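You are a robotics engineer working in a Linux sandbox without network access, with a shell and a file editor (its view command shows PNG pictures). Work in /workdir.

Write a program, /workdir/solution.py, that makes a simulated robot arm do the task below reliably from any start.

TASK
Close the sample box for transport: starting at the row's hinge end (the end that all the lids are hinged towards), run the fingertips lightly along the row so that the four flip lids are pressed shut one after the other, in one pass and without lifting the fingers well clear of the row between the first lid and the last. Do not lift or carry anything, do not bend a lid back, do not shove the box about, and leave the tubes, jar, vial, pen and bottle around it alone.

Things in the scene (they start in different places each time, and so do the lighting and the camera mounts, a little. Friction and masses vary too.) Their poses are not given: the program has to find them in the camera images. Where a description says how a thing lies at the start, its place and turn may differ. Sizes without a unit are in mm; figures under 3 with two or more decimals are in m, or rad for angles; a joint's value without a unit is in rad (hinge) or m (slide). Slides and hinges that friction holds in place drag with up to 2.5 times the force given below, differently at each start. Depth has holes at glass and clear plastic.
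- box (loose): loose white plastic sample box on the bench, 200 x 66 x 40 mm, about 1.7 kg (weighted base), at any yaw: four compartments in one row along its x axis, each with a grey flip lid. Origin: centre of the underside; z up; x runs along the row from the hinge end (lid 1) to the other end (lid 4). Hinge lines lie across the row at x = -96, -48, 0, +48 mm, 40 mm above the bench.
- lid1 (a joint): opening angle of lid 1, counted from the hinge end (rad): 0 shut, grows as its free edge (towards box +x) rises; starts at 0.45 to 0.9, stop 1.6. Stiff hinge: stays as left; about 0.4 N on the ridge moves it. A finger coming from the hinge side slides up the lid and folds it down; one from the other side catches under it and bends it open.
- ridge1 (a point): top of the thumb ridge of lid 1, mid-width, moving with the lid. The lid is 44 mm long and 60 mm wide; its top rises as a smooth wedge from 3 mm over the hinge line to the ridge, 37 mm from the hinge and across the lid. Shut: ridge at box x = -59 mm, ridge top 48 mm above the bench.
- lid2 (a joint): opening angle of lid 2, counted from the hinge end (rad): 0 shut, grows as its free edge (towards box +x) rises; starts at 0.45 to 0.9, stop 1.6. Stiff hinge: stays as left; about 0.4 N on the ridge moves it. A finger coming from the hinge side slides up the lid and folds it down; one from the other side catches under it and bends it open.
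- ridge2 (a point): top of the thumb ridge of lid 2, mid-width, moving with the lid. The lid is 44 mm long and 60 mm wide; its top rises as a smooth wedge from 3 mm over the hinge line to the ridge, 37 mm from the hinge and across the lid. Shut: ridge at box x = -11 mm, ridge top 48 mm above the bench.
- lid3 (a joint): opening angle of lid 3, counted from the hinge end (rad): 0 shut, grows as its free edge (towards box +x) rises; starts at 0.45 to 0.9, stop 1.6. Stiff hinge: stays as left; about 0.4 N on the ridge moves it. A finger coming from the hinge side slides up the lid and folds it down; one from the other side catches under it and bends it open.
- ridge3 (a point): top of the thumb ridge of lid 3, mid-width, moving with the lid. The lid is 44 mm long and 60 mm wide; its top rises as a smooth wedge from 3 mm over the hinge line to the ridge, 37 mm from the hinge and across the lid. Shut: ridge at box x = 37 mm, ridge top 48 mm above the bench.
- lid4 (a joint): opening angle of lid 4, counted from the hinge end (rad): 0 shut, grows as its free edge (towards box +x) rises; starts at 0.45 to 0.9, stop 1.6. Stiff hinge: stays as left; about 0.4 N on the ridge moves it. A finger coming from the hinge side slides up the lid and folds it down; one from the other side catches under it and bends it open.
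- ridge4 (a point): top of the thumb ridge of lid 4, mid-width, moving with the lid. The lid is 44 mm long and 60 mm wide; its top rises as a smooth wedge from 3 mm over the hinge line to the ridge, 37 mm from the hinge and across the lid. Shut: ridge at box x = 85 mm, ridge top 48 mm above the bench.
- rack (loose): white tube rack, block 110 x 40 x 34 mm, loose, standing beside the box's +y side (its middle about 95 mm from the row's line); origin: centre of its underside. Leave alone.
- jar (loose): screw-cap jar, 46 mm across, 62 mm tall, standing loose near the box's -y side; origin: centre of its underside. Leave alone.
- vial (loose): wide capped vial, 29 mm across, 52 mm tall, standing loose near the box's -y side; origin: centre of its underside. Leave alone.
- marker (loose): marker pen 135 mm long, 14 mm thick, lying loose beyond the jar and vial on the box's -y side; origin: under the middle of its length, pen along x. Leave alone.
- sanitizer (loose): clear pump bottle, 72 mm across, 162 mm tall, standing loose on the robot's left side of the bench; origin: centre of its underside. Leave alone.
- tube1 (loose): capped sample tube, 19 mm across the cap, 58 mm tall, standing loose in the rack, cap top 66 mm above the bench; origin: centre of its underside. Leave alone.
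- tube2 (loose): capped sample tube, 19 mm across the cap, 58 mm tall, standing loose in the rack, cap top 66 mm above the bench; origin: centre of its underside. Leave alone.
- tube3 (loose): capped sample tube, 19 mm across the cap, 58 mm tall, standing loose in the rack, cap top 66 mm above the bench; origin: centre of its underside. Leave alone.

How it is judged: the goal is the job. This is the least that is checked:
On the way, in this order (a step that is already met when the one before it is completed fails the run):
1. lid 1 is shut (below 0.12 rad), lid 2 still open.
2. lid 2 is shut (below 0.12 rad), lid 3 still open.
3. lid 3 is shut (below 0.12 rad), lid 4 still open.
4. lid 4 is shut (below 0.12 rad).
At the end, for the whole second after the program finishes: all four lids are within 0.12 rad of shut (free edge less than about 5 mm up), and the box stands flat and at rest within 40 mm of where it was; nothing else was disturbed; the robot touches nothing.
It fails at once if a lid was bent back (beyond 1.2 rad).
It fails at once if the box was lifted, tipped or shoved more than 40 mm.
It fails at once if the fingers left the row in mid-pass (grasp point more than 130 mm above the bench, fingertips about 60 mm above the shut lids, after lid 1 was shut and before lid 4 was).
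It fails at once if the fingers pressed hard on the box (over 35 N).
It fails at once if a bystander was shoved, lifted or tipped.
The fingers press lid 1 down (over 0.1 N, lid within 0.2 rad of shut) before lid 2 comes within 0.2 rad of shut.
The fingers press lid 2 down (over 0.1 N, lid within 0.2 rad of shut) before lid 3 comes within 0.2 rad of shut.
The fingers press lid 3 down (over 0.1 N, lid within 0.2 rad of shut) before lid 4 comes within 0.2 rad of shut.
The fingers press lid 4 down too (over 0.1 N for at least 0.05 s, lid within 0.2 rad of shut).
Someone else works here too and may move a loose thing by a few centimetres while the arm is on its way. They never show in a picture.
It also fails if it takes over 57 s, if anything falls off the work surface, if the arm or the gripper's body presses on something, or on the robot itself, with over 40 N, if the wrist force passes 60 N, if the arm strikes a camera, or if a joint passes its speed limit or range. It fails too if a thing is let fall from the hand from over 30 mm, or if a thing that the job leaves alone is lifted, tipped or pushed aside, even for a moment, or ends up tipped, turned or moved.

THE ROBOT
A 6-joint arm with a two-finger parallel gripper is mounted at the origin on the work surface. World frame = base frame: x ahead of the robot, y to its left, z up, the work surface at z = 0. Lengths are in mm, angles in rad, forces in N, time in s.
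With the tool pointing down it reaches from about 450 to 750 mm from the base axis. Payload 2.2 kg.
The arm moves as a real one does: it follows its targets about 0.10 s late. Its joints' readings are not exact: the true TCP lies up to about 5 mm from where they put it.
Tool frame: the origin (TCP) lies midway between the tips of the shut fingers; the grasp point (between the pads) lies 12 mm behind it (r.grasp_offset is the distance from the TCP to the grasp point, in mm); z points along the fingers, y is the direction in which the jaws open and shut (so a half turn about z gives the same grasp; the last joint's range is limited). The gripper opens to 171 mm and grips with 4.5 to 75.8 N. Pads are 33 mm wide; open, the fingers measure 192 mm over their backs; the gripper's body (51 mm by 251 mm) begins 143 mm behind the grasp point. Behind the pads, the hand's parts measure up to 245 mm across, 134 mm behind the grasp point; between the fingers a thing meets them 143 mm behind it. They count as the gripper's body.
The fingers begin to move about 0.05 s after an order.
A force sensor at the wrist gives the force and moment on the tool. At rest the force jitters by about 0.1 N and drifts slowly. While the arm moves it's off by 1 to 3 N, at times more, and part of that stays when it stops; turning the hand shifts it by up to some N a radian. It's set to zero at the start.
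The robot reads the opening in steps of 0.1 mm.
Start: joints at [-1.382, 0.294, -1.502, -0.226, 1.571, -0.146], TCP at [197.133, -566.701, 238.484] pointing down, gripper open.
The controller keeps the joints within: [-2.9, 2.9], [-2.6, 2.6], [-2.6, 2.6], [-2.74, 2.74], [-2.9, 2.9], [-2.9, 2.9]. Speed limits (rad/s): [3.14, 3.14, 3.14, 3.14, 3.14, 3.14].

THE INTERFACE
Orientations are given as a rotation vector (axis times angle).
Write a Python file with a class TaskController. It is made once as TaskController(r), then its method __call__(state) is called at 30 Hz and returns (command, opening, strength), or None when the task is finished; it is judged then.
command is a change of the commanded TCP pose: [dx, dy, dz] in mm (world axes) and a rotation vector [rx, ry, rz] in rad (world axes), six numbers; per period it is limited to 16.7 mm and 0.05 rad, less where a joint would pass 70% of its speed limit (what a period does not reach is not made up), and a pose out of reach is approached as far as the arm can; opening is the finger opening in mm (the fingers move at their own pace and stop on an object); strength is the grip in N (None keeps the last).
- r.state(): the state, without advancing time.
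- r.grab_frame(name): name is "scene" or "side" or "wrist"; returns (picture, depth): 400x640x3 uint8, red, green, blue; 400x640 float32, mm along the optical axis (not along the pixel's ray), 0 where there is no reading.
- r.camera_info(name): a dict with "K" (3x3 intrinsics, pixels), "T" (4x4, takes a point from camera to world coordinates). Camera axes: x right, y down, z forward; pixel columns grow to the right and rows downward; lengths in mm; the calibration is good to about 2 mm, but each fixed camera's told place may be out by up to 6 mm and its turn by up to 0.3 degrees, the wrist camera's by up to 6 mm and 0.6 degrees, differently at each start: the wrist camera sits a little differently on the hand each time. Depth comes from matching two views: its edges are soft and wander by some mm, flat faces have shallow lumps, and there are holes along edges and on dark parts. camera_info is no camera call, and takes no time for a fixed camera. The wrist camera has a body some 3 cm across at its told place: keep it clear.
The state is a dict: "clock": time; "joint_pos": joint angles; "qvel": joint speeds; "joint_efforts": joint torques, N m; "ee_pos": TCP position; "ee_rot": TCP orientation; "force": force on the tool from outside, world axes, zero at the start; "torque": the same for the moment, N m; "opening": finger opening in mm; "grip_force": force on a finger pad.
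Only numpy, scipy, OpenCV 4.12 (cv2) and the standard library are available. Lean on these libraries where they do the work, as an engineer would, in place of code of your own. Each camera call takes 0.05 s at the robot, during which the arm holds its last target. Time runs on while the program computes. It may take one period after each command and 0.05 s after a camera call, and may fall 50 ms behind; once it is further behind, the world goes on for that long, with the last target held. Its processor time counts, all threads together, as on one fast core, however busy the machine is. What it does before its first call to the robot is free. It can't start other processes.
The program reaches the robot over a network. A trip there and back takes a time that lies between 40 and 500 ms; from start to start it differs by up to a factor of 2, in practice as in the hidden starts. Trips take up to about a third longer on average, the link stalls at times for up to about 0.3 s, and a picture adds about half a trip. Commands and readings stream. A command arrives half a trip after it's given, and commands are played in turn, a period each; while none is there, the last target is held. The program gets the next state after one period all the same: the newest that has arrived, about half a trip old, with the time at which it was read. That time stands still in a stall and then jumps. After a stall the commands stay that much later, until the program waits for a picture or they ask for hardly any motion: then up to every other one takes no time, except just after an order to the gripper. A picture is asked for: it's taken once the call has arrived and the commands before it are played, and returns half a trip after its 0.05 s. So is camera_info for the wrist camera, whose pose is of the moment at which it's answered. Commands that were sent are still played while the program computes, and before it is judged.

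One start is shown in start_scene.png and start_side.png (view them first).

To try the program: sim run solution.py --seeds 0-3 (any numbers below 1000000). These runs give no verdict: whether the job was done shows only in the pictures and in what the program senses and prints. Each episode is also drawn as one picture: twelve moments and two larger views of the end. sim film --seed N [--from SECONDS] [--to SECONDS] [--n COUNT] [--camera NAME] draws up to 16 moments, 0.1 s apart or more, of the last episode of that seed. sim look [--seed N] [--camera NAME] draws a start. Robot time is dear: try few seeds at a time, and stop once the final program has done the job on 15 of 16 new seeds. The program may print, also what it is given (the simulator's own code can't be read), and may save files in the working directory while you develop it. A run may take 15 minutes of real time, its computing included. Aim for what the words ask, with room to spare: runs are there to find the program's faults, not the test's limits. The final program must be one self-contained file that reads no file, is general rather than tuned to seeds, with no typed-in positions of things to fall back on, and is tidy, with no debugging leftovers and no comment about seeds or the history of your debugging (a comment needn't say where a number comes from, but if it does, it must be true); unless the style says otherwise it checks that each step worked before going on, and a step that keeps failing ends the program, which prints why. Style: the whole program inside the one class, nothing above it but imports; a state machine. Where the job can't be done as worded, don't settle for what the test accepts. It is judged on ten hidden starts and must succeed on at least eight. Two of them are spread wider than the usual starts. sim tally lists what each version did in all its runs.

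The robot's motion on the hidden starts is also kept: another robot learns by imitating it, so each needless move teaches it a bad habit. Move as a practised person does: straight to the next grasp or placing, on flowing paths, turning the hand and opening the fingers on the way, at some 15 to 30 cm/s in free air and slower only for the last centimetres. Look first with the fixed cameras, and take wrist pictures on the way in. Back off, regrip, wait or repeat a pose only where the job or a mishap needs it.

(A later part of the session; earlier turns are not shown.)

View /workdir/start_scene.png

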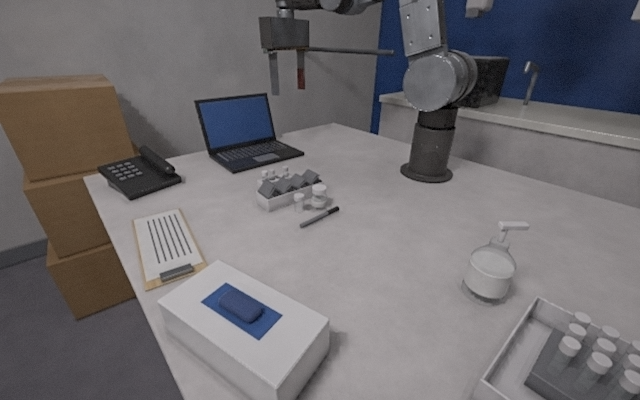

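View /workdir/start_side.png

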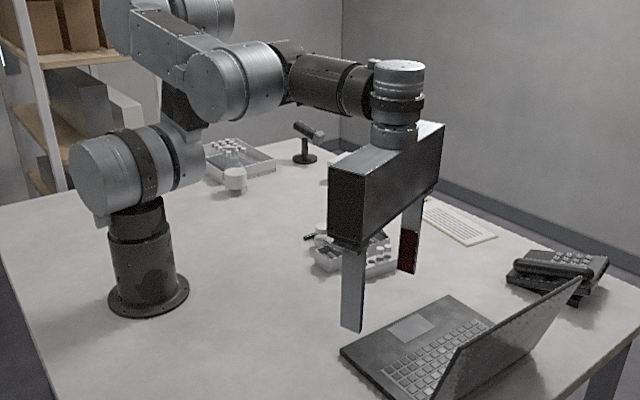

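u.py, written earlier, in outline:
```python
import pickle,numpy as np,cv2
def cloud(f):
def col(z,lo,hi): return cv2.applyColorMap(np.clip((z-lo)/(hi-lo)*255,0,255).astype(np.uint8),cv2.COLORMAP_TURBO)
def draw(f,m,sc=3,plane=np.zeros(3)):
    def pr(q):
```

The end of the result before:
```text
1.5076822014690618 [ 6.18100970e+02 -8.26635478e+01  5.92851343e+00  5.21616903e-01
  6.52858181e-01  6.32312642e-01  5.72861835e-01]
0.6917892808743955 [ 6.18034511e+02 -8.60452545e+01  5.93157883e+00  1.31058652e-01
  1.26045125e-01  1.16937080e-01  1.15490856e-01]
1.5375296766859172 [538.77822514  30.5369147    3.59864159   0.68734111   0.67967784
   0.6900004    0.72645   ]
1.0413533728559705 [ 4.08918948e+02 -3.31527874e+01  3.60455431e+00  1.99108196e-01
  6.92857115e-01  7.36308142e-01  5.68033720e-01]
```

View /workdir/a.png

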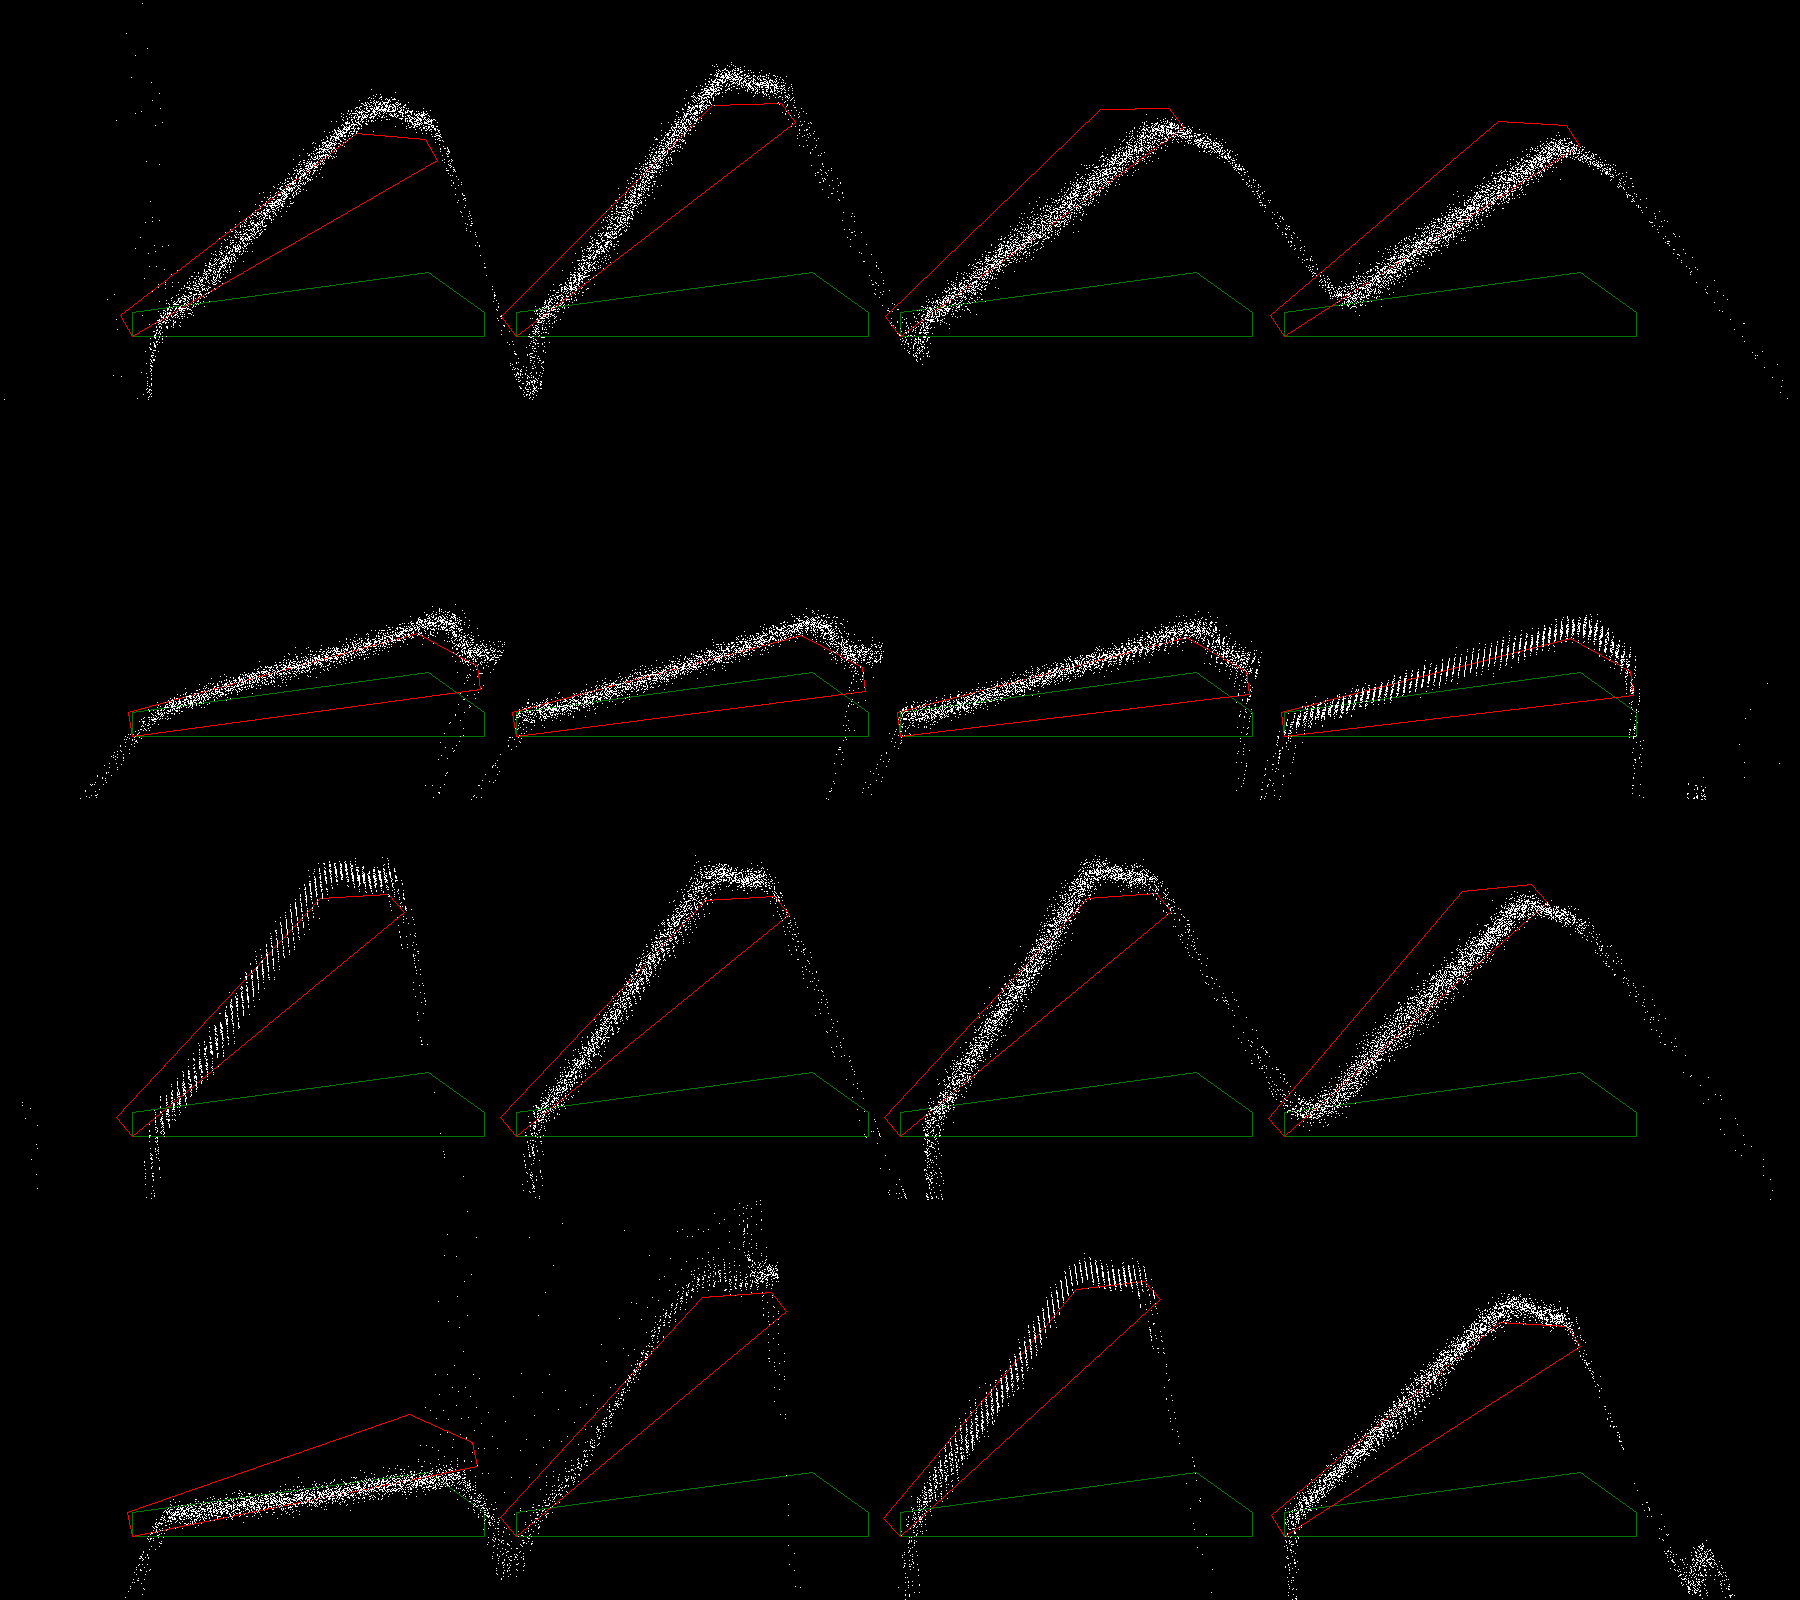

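```bash
cd /workdir; cat > solution.py <<'E'
from collections import deque

import cv2
import numpy as np
from scipy import ndimage
from scipy.interpolate import PchipInterpolator
from scipy.optimize import least_squares
from scipy.spatial.transform import Rotation


class TaskController:
    """Shuts the four flip lids of the sample box with one stroke of the shut fingertips.

    States: survey -> sight -> press -> stroke -> inspect. A state runs when the motion queued
    before it has been sent; it queues more motion and returns the next state (None ends the run).

    The box slides at a few newtons, so the stroke undulates: the tips meet each lid well away
    from its hinge and come down to the shut height, felt on the first lid, only at the ridge.
    """

    # The box in its own frame. A box model is (x, y, yaw, four lid angles).
    HALF_LENGTH, HALF_WIDTH, RIM_Z = 100.0, 33.0, 40.0
    HINGES = np.array([-96.0, -48.0, 0.0, 48.0])
    LID_LENGTH, LID_HALF_WIDTH = 44.0, 30.0
    LID_TOP = ([0.0, 37.0, 42.0], [3.0, 8.0, 3.0])
    RIDGE_X, RIDGE_Z = 37.0, 48.0
    OPEN_ANGLE, SHUT_ANGLE = 0.68, 0.085

    # The hand. Its jaws lie along the row, so one fingertip leads.
    FINGER_HALF_WIDTH = 16.5
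    TIP_LEAD = 10.0

    # The motion.
    LOOK_X, LOOK_Z = 112.0, 125.0
    CREST_X, CREST_RISE = 10.0, 12.0
    PRESS_ABOVE, PRESS_BELOW = 5.0, 10.0
    FREE_SPEED, STROKE_SPEED, PRESS_SPEED = 290.0, 55.0, 5.0
    TURN_SPEED, ACCELERATION = 1.2, 500.0
    SEATED_FORCE, ABORT_FORCE = 2.5, 22.0
    PERIOD = 1 / 30
    TRIES = 3

    def __init__(self, r):
        self.r = r
        self.step = self.survey
        self.path = deque()
        self.failures = {}
        self.position = self.rotation = None
        self.box = None
        self.first_lid = 0
        self.free_force = None
        self.felt = []
        self.shut_z = None

    def __call__(self, state):
        if self.free_force is not None and np.linalg.norm(state["force"] - self.free_force) > self.ABORT_FORCE:
            self.step = self.back_off()
        while not self.path:
            if self.step is None:
                return None
            self.step = self.step(state)
        position, rotation = self.path.popleft()
        command = np.r_[position - self.position, (rotation * self.rotation.inv()).as_rotvec()]
        self.position, self.rotation = position, rotation
        return command, 0.0, 40.0

    # States

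    def survey(self, state):
        """Find the box with a fixed camera and go to its hinge end."""
        for name in ("scene", "side"):
            self.box = self.find_box(self.over_bench(self.cloud(name)))
            if self.box is not None:
                self.take_pose()
                self.queue_approach()
                return self.sight
        return self.retry("the fixed cameras do not show the box", self.survey)

    def sight(self, state):
        """Locate the box from close by, since it may have been moved, and fold the first lid."""
        box = self.find_box(self.wrist_points())
        if box is None:
            return self.retry("the wrist camera does not show the box", self.survey)
        self.box = box
        if np.linalg.norm(self.on_row(-self.LOOK_X, self.LOOK_Z) - self.position) > 75:
            self.queue_approach()
            return self.retry("the hinge end is not under the hand", self.sight)
        self.first_lid = int(np.argmax(box[3:] > self.SHUT_ANGLE))
        hinge = self.HINGES[self.first_lid] - self.TIP_LEAD
        self.free_force = self.r.state()["force"]
        self.felt = []
        self.queue([self.on_row(hinge + self.CREST_X, self.RIDGE_Z + 28),
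                    self.on_row(hinge + self.CREST_X + 14, self.RIDGE_Z + 13),
                    self.on_row(hinge + self.RIDGE_X + 3, self.RIDGE_Z + self.PRESS_ABOVE)],
                   [self.FREE_SPEED, self.STROKE_SPEED, self.STROKE_SPEED],
                   self.along_row(self.hand_yaw()))
        return self.press

    def press(self, state):
        """Ease the first lid down until it seats: that tells the height of the shut ridges."""
        self.felt.append((state["ee_pos"][2], state["force"][2]))
        height, force = np.array(self.felt).T
        if force[-1] - np.median(force) > self.SEATED_FORCE and height[-1] < self.RIDGE_Z + self.PRESS_ABOVE + 1:
            self.shut_z = height[-1]
            return self.stroke
        if self.position[2] < self.RIDGE_Z - self.PRESS_BELOW:
            return self.back_off("the first lid did not seat")
        self.path.append((self.position - [0, 0, self.PRESS_SPEED * self.PERIOD], self.rotation))
        return self.press

    def stroke(self, state):
        """Run over the remaining lids and rise off the far end."""
        low = self.shut_z + 0.5
        way = []
        for hinge in self.HINGES[self.first_lid + 1:] - self.TIP_LEAD:
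            way += [self.on_row(hinge + self.CREST_X, low + self.CREST_RISE),
                    self.on_row(hinge + self.RIDGE_X, low),
                    self.on_row(hinge + self.RIDGE_X + 4, low)]
        self.queue(way + [self.on_row(self.LOOK_X, self.LOOK_Z)], [self.STROKE_SPEED] * len(way) + [self.FREE_SPEED])
        return self.inspect

    def inspect(self, state):
        """Check in a wrist picture that every lid is shut."""
        self.free_force = None
        points = self.wrist_points()
        support, box = self.fit_box(points, self.box[:3], 0.0)
        if support < 0.5:
            return self.retry("the box cannot be made out after the stroke", self.inspect)
        moved = np.linalg.norm(box[:2] - self.box[:2])
        print(f"Lid angles {np.round(box[3:], 2)} rad; the box moved {moved:.0f} mm.")
        self.box = box
        if box[3:].max() < self.SHUT_ANGLE:
            print("Done: all four lids are shut.")
            return None
        self.queue_approach()
        return self.retry("a lid is still open", self.sight)

    def back_off(self, reason="the fingers pressed too hard"):
        """Leave the row upwards and start again from the hinge end."""
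        self.free_force = None
        self.path.clear()
        self.queue([np.r_[self.position[:2], self.LOOK_Z]], [self.FREE_SPEED])
        return self.retry(reason, self.sight)

    def retry(self, reason, step):
        self.failures[reason] = self.failures.get(reason, 0) + 1
        if self.failures[reason] < self.TRIES:
            print(f"Trying again: {reason}.")
            return step
        print(f"Giving up: {reason}.")
        return None

    # Motion

    def take_pose(self):
        """Count commands from the pose of the resting arm."""
        state = self.r.state()
        self.position, self.rotation = np.array(state["ee_pos"]), Rotation.from_rotvec(state["ee_rot"])

    def on_row(self, x, z):
        return np.array([self.box[0] + x * np.cos(self.box[2]), self.box[1] + x * np.sin(self.box[2]), z])

    def hand_yaw(self):
        x, y, _ = self.rotation.apply([1, 0, 0])
        return np.arctan2(y, x)

    def along_row(self, near_yaw):
        """Fingers down, jaws along the row: of the two such turns, the one nearer to near_yaw."""
        yaw = near_yaw + (self.box[2] - near_yaw) % np.pi - np.pi / 2
        return Rotation.from_euler("xz", [np.pi, yaw])

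    def queue_approach(self):
        """Go above the hinge end, staying high for the first half of the way."""
        goal = self.on_row(-self.LOOK_X, self.LOOK_Z)
        midway = self.position + [0.5, 0.5, 0.15] * (goal - self.position)
        base_turn = np.arctan2(goal[1], goal[0]) - np.arctan2(self.position[1], self.position[0])
        self.queue([midway, goal], [self.FREE_SPEED] * 2, self.along_row(self.hand_yaw() + base_turn / 2))

    def queue(self, waypoints, speeds, rotation=None):
        """Queue one smooth motion through the waypoints, each leg with its own top speed."""
        knots = np.vstack([self.position, waypoints])
        at = np.r_[0, np.cumsum(np.linalg.norm(np.diff(knots, axis=0), axis=1) + 1e-3)]
        turn = np.zeros(3) if rotation is None else (rotation * self.rotation.inv()).as_rotvec()
        s = np.linspace(0, at[-1], 300)
        limit = np.array(speeds)[np.searchsorted(at[1:-1], s)]
        limit = np.minimum(limit, self.TURN_SPEED * at[-1] / (np.linalg.norm(turn) + 1e-9))
        limit[[0, -1]] = 0
        speed = np.sqrt((limit ** 2 + 2 * self.ACCELERATION * np.abs(s - s[:, None])).min(axis=1))
        time = np.r_[0, np.cumsum(2 * np.diff(s) / (speed[1:] + speed[:-1]))]
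        ticks = np.linspace(0, time[-1], int(time[-1] / self.PERIOD) + 2)[1:]
        done = np.interp(ticks, time, s)
        for position, share in zip(PchipInterpolator(at, knots)(done), done / at[-1]):
            self.path.append((position, Rotation.from_rotvec(share * turn) * self.rotation))

    # Vision

    def cloud(self, name):
        """World points of a new depth picture, without those smeared across edges."""
        depth = self.r.grab_frame(name)[1]
        info = self.r.camera_info(name)
        K, T = np.asarray(info["K"]), np.asarray(info["T"])
        depth = cv2.medianBlur(depth, 3)
        jump = cv2.morphologyEx(depth, cv2.MORPH_GRADIENT, cv2.getStructuringElement(cv2.MORPH_CROSS, (3, 3)))
        v, u = np.nonzero(jump < 9 * depth / K[0, 0])
        rays = np.c_[u, v, np.ones(len(u))] @ (T[:3, :3] @ np.linalg.inv(K)).T
        return rays * depth[v, u, None] + T[:3, 3]

    def wrist_points(self):
        """Wrist camera points, shifted so that the fingers seen in them lie where they really are."""
        points = self.cloud("wrist")
        self.take_pose()
        x, y, z = self.rotation.inv().apply(points - self.position).T
        fingers = (z > -60) & (z < -15) & (np.abs(x - self.FINGER_HALF_WIDTH) < 14) & (np.abs(y) < 30)
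        self.dbg = None
        if fingers.sum() > 200:
            face = np.median(x[fingers])
            middle = np.percentile(y[fingers & (np.abs(x - face) < 2)], [5, 95]).mean()
            points -= self.rotation.apply([face - self.FINGER_HALF_WIDTH, middle, 0])
            self.dbg = face, middle
        return self.over_bench(points[z > 25])

    def over_bench(self, points):
        """The points around the arm's reach, with z counted from the bench as the camera sees it."""
        reach = np.hypot(points[:, 0], points[:, 1])
        points = points[(reach > 250) & (reach < 920) & (points[:, 2] > -25) & (points[:, 2] < 200)]
        basis = np.c_[points[:, :2], np.ones(len(points))]
        some, height = basis[::13], points[::13, 2]
        plane = np.zeros(3)
        for band in (18, 9, 5, 3, 2, 2):
            flat = np.abs(height - some @ plane) < band
            plane = np.linalg.lstsq(some[flat], height[flat], rcond=None)[0]
        points[:, 2] -= basis @ plane
        self.plane = plane
        return points

    def find_box(self, points):
        """The box model that the points support best, or None."""
        fits = [self.fit_box(points, pose + [0, 0, flip], self.OPEN_ANGLE)
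                for pose in self.footprints(points) for flip in (0, np.pi)]
        self.fits = fits
        support, box = max(fits, key=lambda fit: fit[0], default=(0, None))
        return box if support > 0.3 else None

    def footprints(self, points, cell=6.0, count=3):
        """Poses (x, y, yaw) of the likeliest free-standing, box-sized blocks in the height map."""
        if len(points) < 1000:
            return []
        corner = points[:, :2].min(axis=0)
        index = np.rint((points[:, :2] - corner) / cell).astype(int)
        top = np.full(index.max(axis=0) + 1, -np.inf)
        np.maximum.at(top, tuple(index.T), points[:, 2])
        gap, nearest = ndimage.distance_transform_edt(np.isinf(top), return_indices=True)
        top, seen = top[tuple(nearest)], gap < 1.5
        boxlike = np.float32(seen * np.select([(top < 6) | (top > 84), top > 28], [-2, 1]))
        raised = np.float32(seen & (top > 20))
        grid = cell * np.mgrid[-23:24, -23:24, :1].reshape(3, -1).T
        yaws = np.linspace(0, np.pi, 18, endpoint=False)
        scores = []
        for yaw in yaws:
            x, y, _ = self.in_box_frame(grid, (0, 0, yaw))
            outside = np.maximum(np.abs(x) - self.HALF_LENGTH, np.abs(y) - self.HALF_WIDTH).reshape(47, 47)
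            body, ring = outside < 0, (outside > 10) & (outside < 24)
            scores.append(cv2.filter2D(boxlike, -1, body / body.sum(), borderType=cv2.BORDER_CONSTANT)
                          - cv2.filter2D(raised, -1, ring / ring.sum(), borderType=cv2.BORDER_CONSTANT))
        score, best_yaw = np.max(scores, axis=0), yaws[np.argmax(scores, axis=0)]
        peaks = np.argwhere((score == ndimage.maximum_filter(score, 21)) & (score > 0.2))
        peaks = sorted(map(tuple, peaks), key=lambda at: -score[at])[:count]
        self.sc = [score[at] for at in peaks]
        return [np.r_[corner + cell * np.array(at), best_yaw[at]] for at in peaks]

    def fit_box(self, points, pose, lid_angle):
        """Refine a pose to a box model. Also gives the share of the points over the box that lie on its lids."""
        box = np.r_[pose, np.full(4, lid_angle)]
        points = points[(points[:, 2] > 15) & (np.linalg.norm(points[:, :2] - box[:2], axis=1) < 170)]
        for scale in (5.0, 1.5):
            x, y, _ = self.in_box_frame(points, box)
            near = points[(np.abs(x) < self.HALF_LENGTH + 15) & (np.abs(y) < self.HALF_WIDTH + 10)]
            if len(near) < 200:
                return 0.0, box
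            near = near[::len(near) // 1500 + 1]
            box = least_squares(self.misfit, box, args=(near,), loss="cauchy", f_scale=scale,
                                x_scale=[1, 1, 0.01] + [0.03] * 4, ftol=1e-3, max_nfev=15).x
        high = near[near[:, 2] > self.RIM_Z + 3]
        on_lids = (self.lid_distances(box, high) < 3).sum(axis=1)
        if on_lids.min() < 10:
            return 0.0, box
        return on_lids.sum() / len(high), box

    def misfit(self, box, points):
        """Distance of each point from the body or the nearest lid top."""
        x, y, z = self.in_box_frame(points, box)
        body = np.maximum.reduce([np.abs(x) - self.HALF_LENGTH, np.abs(y) - self.HALF_WIDTH, z - self.RIM_Z])
        body = np.where(z > self.RIM_Z + 3, np.inf, np.abs(np.maximum(body, -2.0)))
        return np.minimum(body, self.lid_distances(box, points).min(axis=0))

    def lid_distances(self, box, points):
        x, y, z = self.in_box_frame(points, box)
        dx, dz = x - self.HINGES[:, None], z - self.RIM_Z
        cos, sin = np.cos(box[3:, None]), np.sin(box[3:, None])
        along, up = cos * dx + sin * dz, cos * dz - sin * dx
        return np.sqrt((up - np.interp(along, *self.LID_TOP)) ** 2
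                       + (along - np.clip(along, 0, self.LID_LENGTH)) ** 2
                       + np.maximum(np.abs(y) - self.LID_HALF_WIDTH, 0) ** 2)

    @staticmethod
    def in_box_frame(points, box):
        cos, sin = np.cos(box[2]), np.sin(box[2])
        dx, dy = points[:, 0] - box[0], points[:, 1] - box[1]
        return cos * dx + sin * dy, cos * dy - sin * dx, points[:, 2]
E
cat >> u.py <<'E'
class Fake:
    def __init__(s,f): s.f=f
    def grab_frame(s,n): return s.f[:2]
    def camera_info(s,n): return s.f[2]
    def state(s): return s.f[-1]
np.set_printoptions(precision=2,suppress=True,linewidth=200)
E
cat > t5.py <<'E'
from u import *;from solution import *;import time
rows=[]
for i in range(6):
    C=TaskController(Fake(pickle.load(open(f'd/s{i}.pkl','rb'))['scene']));t=time.process_time()
    b=C.find_box(C.over_bench(C.cloud('s')));print(b,np.array(C.sc),np.array([f[0] for f in C.fits]),time.process_time()-t)
for k in (615,535):
    log,fr,m=pickle.load(open(f'd/e{k}.pkl','rb'))
    for n in('w1','w2'):
        C=TaskController(Fake(fr[n]));t=time.process_time();p=C.wrist_points();b=C.find_box(p)
        print(b,np.array(C.sc),np.array([f[0] for f in C.fits]),time.process_time()-t,np.array(C.dbg),C.plane@[*b[:2],1])
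        rows.append(prof(*C.in_box_frame(p,b),b))
cv2.imwrite('a.png',np.vstack(rows))
E
OMP_NUM_THREADS=1 python3 t5.py
```

View /workdir/a.png

```text
[617.87 -98.03   5.9    0.57   0.73   0.51   0.47] [0.78 0.43 0.43] [0.43 0.83 0.   0.   0.   0.  ] 0.35571758699999995
[531.74  17.01   3.58   0.81   0.8    0.79   0.62] [0.81 0.42 0.42] [0.27 0.81 0.   0.   0.   0.  ] 0.34336042199999994
[551.66  -9.72   3.81   0.68   0.75   0.57   0.48] [0.92 0.39 0.38] [0.32 0.75 0.   0.   0.21 0.22] 0.24380186399999992
[583.66 -75.97   3.52   0.64   0.63   0.7    0.5 ] [0.9  0.42 0.37] [0.36 0.76 0.2  0.22 0.   0.  ] 0.23056778899999997
[537.1  121.69   0.89   0.58   0.56   0.83   0.6 ] [0.83 0.43 0.43] [0.8  0.42 0.   0.   0.   0.  ] 0.3358069400000001
[629.    80.77   4.22   0.66   0.54   0.76   0.71] [0.95 0.51 0.41] [0.32 0.8  0.   0.   0.21 0.21] 0.24006806199999997
[622.62 -88.26   5.93   0.63   0.79   0.53   0.45] [0.98] [0.34 0.95] 0.12376542699999993 [12.74  1.06] 1.6647875829841272
[619.9  -90.78   5.93   0.17   0.16   0.14   0.14] [1.] [0.79 0.97] 0.11676316500000006 [12.7  0.9] 1.7565435016412212
[531.36  23.71   3.59   0.81   0.81   0.82   0.64] [0.87 0.45] [0.32 0.95 0.26 0.  ] 0.17065371499999982 [13.61 -4.43] 0.9758972447565322
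[403.11 -38.95   3.6   -0.03   0.8    0.82   0.65] [0.88] [0.55 0.98] 0.10471319999999995 [13.82 -4.4 ] 3.095574632731081
```

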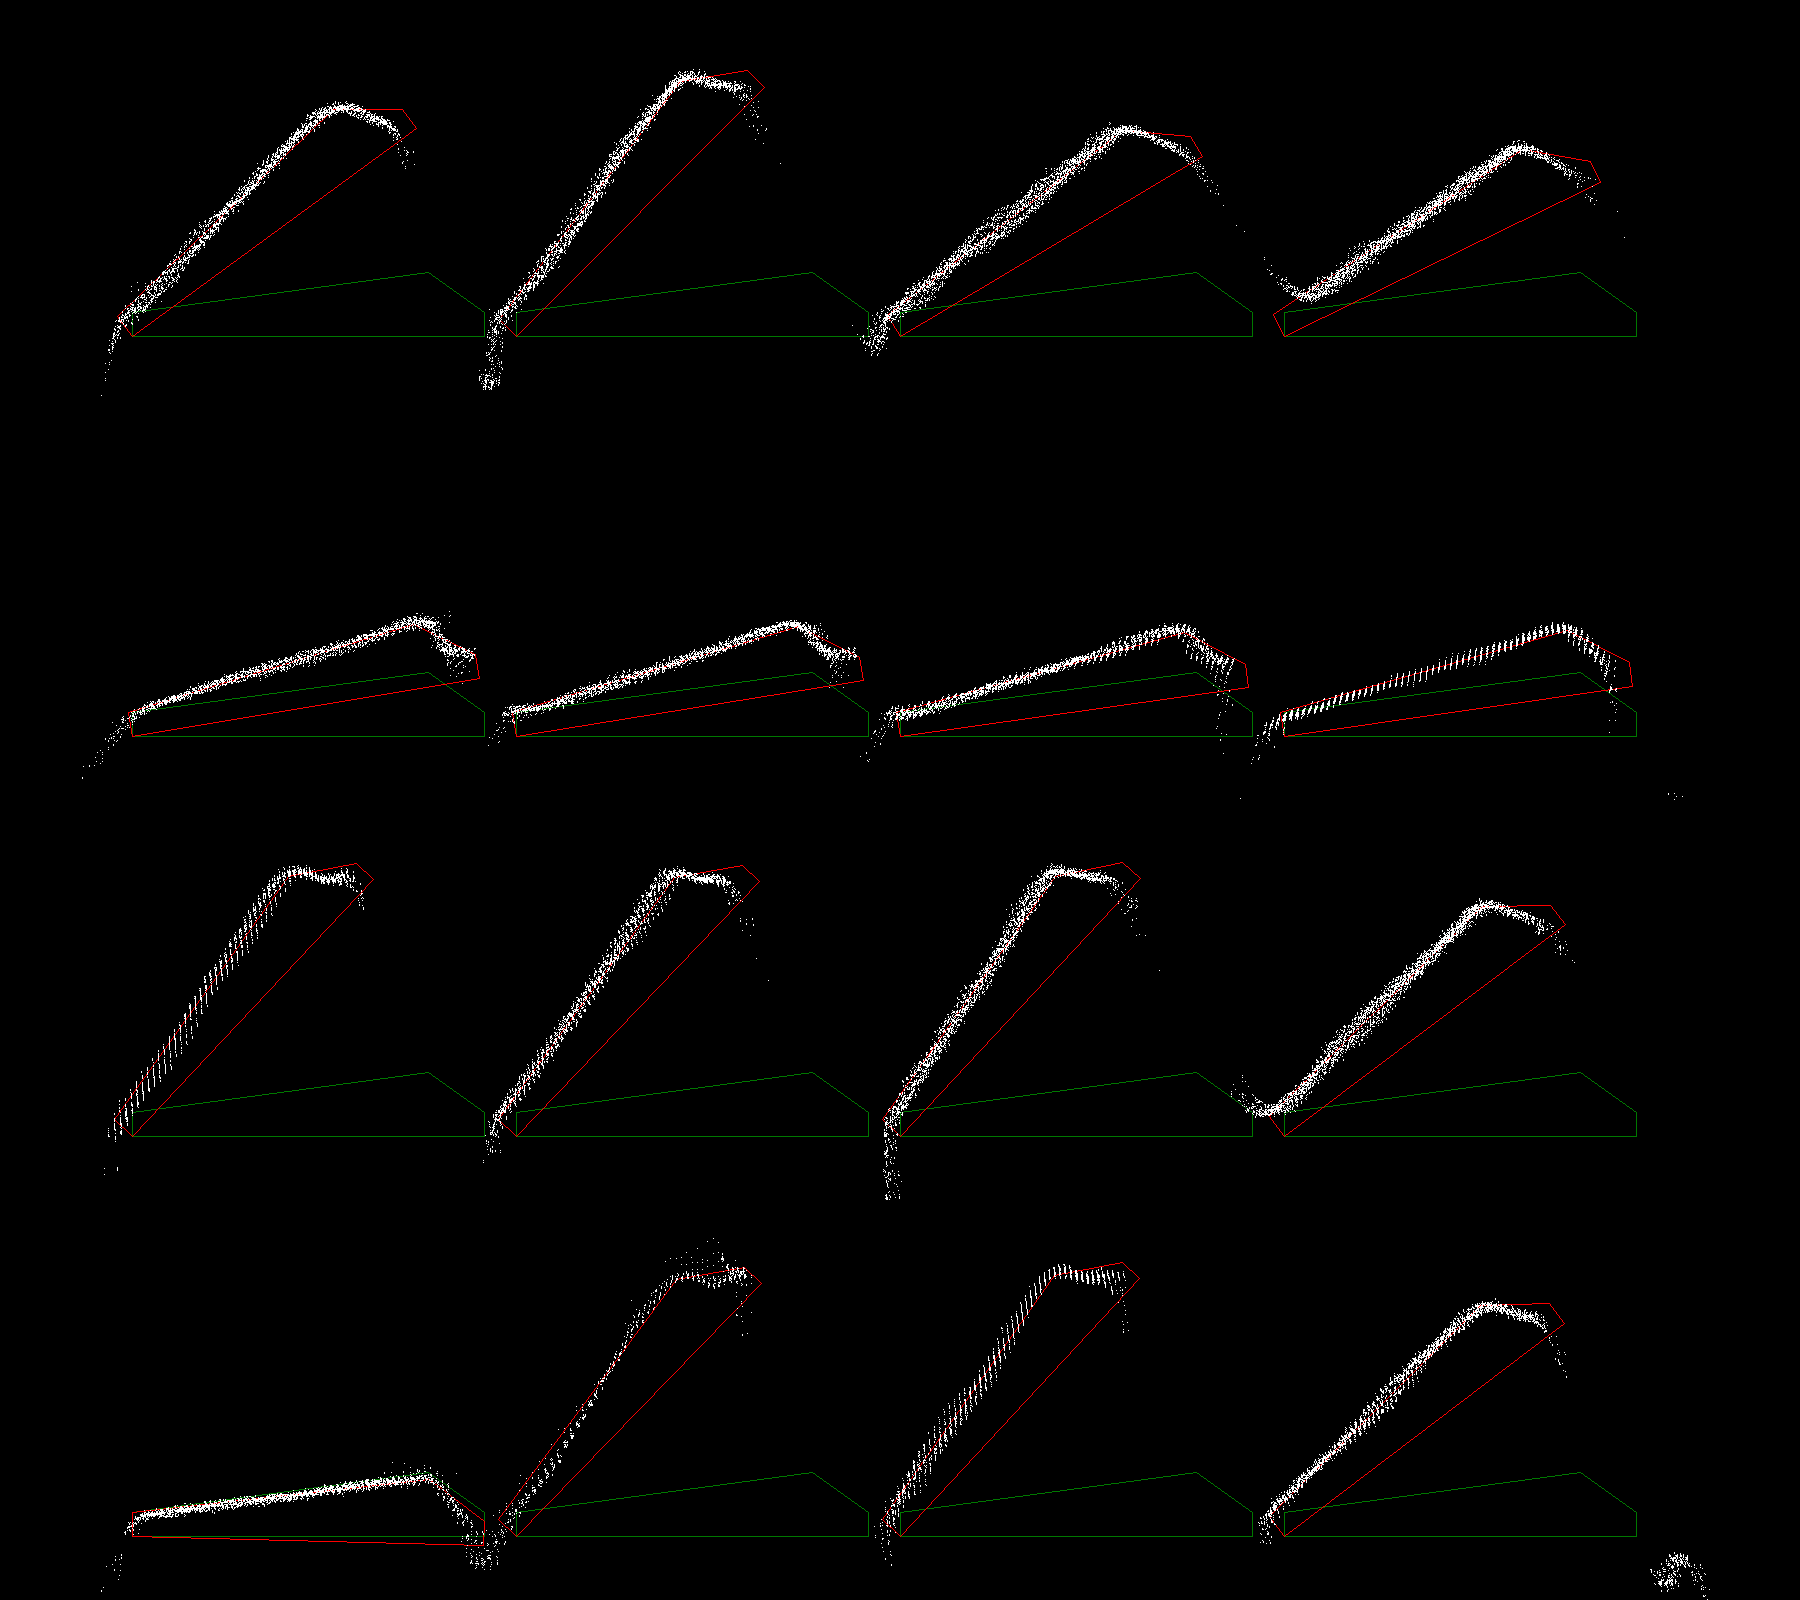

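```bash
cd /workdir; cat > wrap.txt <<'E'

import pickle
np.set_printoptions(precision=2,suppress=True,linewidth=200)
Base=TaskController
class Rec:
    def __init__(s,r): s.r=r; s.fr=[]
    def state(s): return s.r.state()
    def grab_frame(s,n): s.f=s.r.grab_frame(n); return s.f
    def camera_info(s,n):
        c=s.r.camera_info(n); s.fr.append(tuple(s.f)+(c,n,s.r.state())); return c
class TaskController(Base):
    def __init__(s,r): Base.__init__(s,Rec(r)); s.log=[]; s.boxes=[]; s.sup=[]
    def fit_box(s,*a):
        o=Base.fit_box(s,*a); s.sup.append(o[0]); return o
    def find_box(s,p,*a):
        s.sup=[]; b=Base.find_box(s,p,*a); s.boxes.append(b)
        print('box',b,np.array(s.sup),np.array(getattr(s,'dbg',0) or 0), '%.1f'%(s.plane@[*b[:2],1]) if b is not None and hasattr(s,'plane') else ''); return b
    def __call__(s,st):
        o=Base.__call__(s,st)
        s.log.append((getattr(s.step,'__name__','end'),st,s.position))
        if o is None:
            k=int(s.r.fr[0][0].sum())%100000; print('id',k,'shut_z',s.shut_z)
            pickle.dump((s.log,s.r.fr,s.boxes),open('d/r%d.pkl'%k,'wb'))
        return o
E
cat > pl.py <<'E'
from u import *;from solution import *;import sys
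B=TaskController.in_box_frame;rows=[]
for k in sys.argv[1:]:
    log,fr,bx=pickle.load(open(f'd/r{k}.pkl','rb'));m=bx[1]
    L=[l for l in log if l[0]!='sight'][1:]
    t=np.array([l[1]['clock'] for l in L]);t-=t[0]
    x,y,z=B(np.array([l[1]['ee_pos'] for l in L]),m);cx,cy,cz=B(np.array([l[2] for l in L]),m)
    F=np.array([l[1]['force'] for l in L]);fx,fy,fz=B(F-F[0],[0,0,m[2]])
    im=np.full((300,1800,3),255,np.uint8)
    def ln(a,b,c): cv2.polylines(im,[np.int32(np.c_[a,b]*16)],0,c,1,cv2.LINE_AA,4)
    for g in range(40,80,2): ln([0,900],[300-(g-40)*8]*2,(180,180,180) if g==48 else (235,235,235))
    for r in(-59,-11,37,85): ln([450+4*r]*2,[0,300],(180,180,180))
    ln(450+4*(cx+10),300-(cz-40)*8,(0,160,0));ln(450+4*(x+10),300-(z-40)*8,(0,0,0))
    for g in range(-6,14,2): ln([930,1800],[200-g*15]*2,(150,150,150) if g==0 else (230,230,230))
    for g in range(10): ln([930+g*90]*2,[0,300],(230,230,230))
    ln(930+t*90,200-fx*15,(0,0,255));ln(930+t*90,200-fz*15,(255,0,0));ln(930+t*90,300-(z-40)*3,(0,0,0))
    cv2.putText(im,k,(5,290),0,.6,(0,0,0));im[-1]=0;rows.append(im)
cv2.imwrite('a.png',np.vstack(rows))
E
cat > go.sh <<'E'
cat solution.py wrap.txt > dev.py; sim run dev.py --seeds $1 | tee out.txt | grep -v 'printed:' | sed 's/(forces smoothed.*limit)//'; cat out.txt >> all.txt; python3 pl.py $(grep -oP '^\s+id \K\d+' out.txt)
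E
sh go.sh 0-3
```

View /workdir/a.png

```text
seed 0: ran (12.85 s, 0.56 s of it while the program computed)
  peaks : {'wrist_N': 13.72, 'joint_speed': 0.3}
    box [617.87 -98.03   5.9    0.57   0.73   0.51   0.47] [0.43 0.83 0.   0.   0.   0.  ] 0 2.8
    box [624.99 -88.81   5.93   0.63   0.79   0.54   0.46] [0.42 0.94] [12.8  0.7] 2.3
    Lid angles [-0.02 -0.03 -0.04 -0.07] rad; the box moved 7 mm.
    Done: all four lids are shut.
    id 53048 shut_z 44.18403798714869
seed 1: ran (13.56 s, 0.61 s of it while the program computed)
  peaks : {'wrist_N': 11.07, 'joint_speed': 0.31}
    box [531.74  17.01   3.58   0.81   0.8    0.79   0.62] [0.27 0.81 0.   0.   0.   0.  ] 0 -5.9
    box [533.02  24.4    3.59   0.81   0.82   0.82   0.64] [0.35 0.96 0.   0.22] [13.55 -4.29] 1.3
    Lid angles [-0.02 -0.02 -0.02 -0.03] rad; the box moved 7 mm.
    Done: all four lids are shut.
    id 7126 shut_z 44.36566855600843
seed 2: ran (13.71 s, 0.52 s of it while the program computed)
  peaks : {'wrist_N': 9.99, 'joint_speed': 0.27}
    box [551.66  -9.72   3.81   0.68   0.75   0.57   0.48] [0.32 0.75 0.   0.   0.21 0.22] 0 -4.9
    box [552.77  -5.76   3.8    0.7    0.78   0.62   0.52] [0.43 0.94 0.31 0.  ] [11.54  0.72] -0.4
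    Lid angles [-0.02 -0.02 -0.02 -0.03] rad; the box moved 5 mm.
    Done: all four lids are shut.
    id 24015 shut_z 44.58796587617202
seed 3: ran (13.12 s, 0.49 s of it while the program computed)
  peaks : {'wrist_N': 10.48, 'joint_speed': 0.25}
    box [583.66 -75.97   3.52   0.64   0.63   0.7    0.5 ] [0.36 0.76 0.2  0.22 0.   0.  ] 0 1.6
    box [583.61 -73.02   3.53   0.69   0.62   0.72   0.52] [0.37 0.94 0.   0.  ] [15.56 -0.48] 0.4
    Lid angles [-0.01 -0.01 -0.01 -0.01] rad; the box moved 7 mm.
    Done: all four lids are shut.
    id 80196 shut_z 44.3252616146401
seed 0 drawn, picture: /workdir/pics/film_12_0.png
seed 1 drawn, picture: /workdir/pics/film_12_1.png
seed 2 drawn, picture: /workdir/pics/film_12_2.png
seed 3 drawn, picture: /workdir/pics/film_12_3.png
4 run
```

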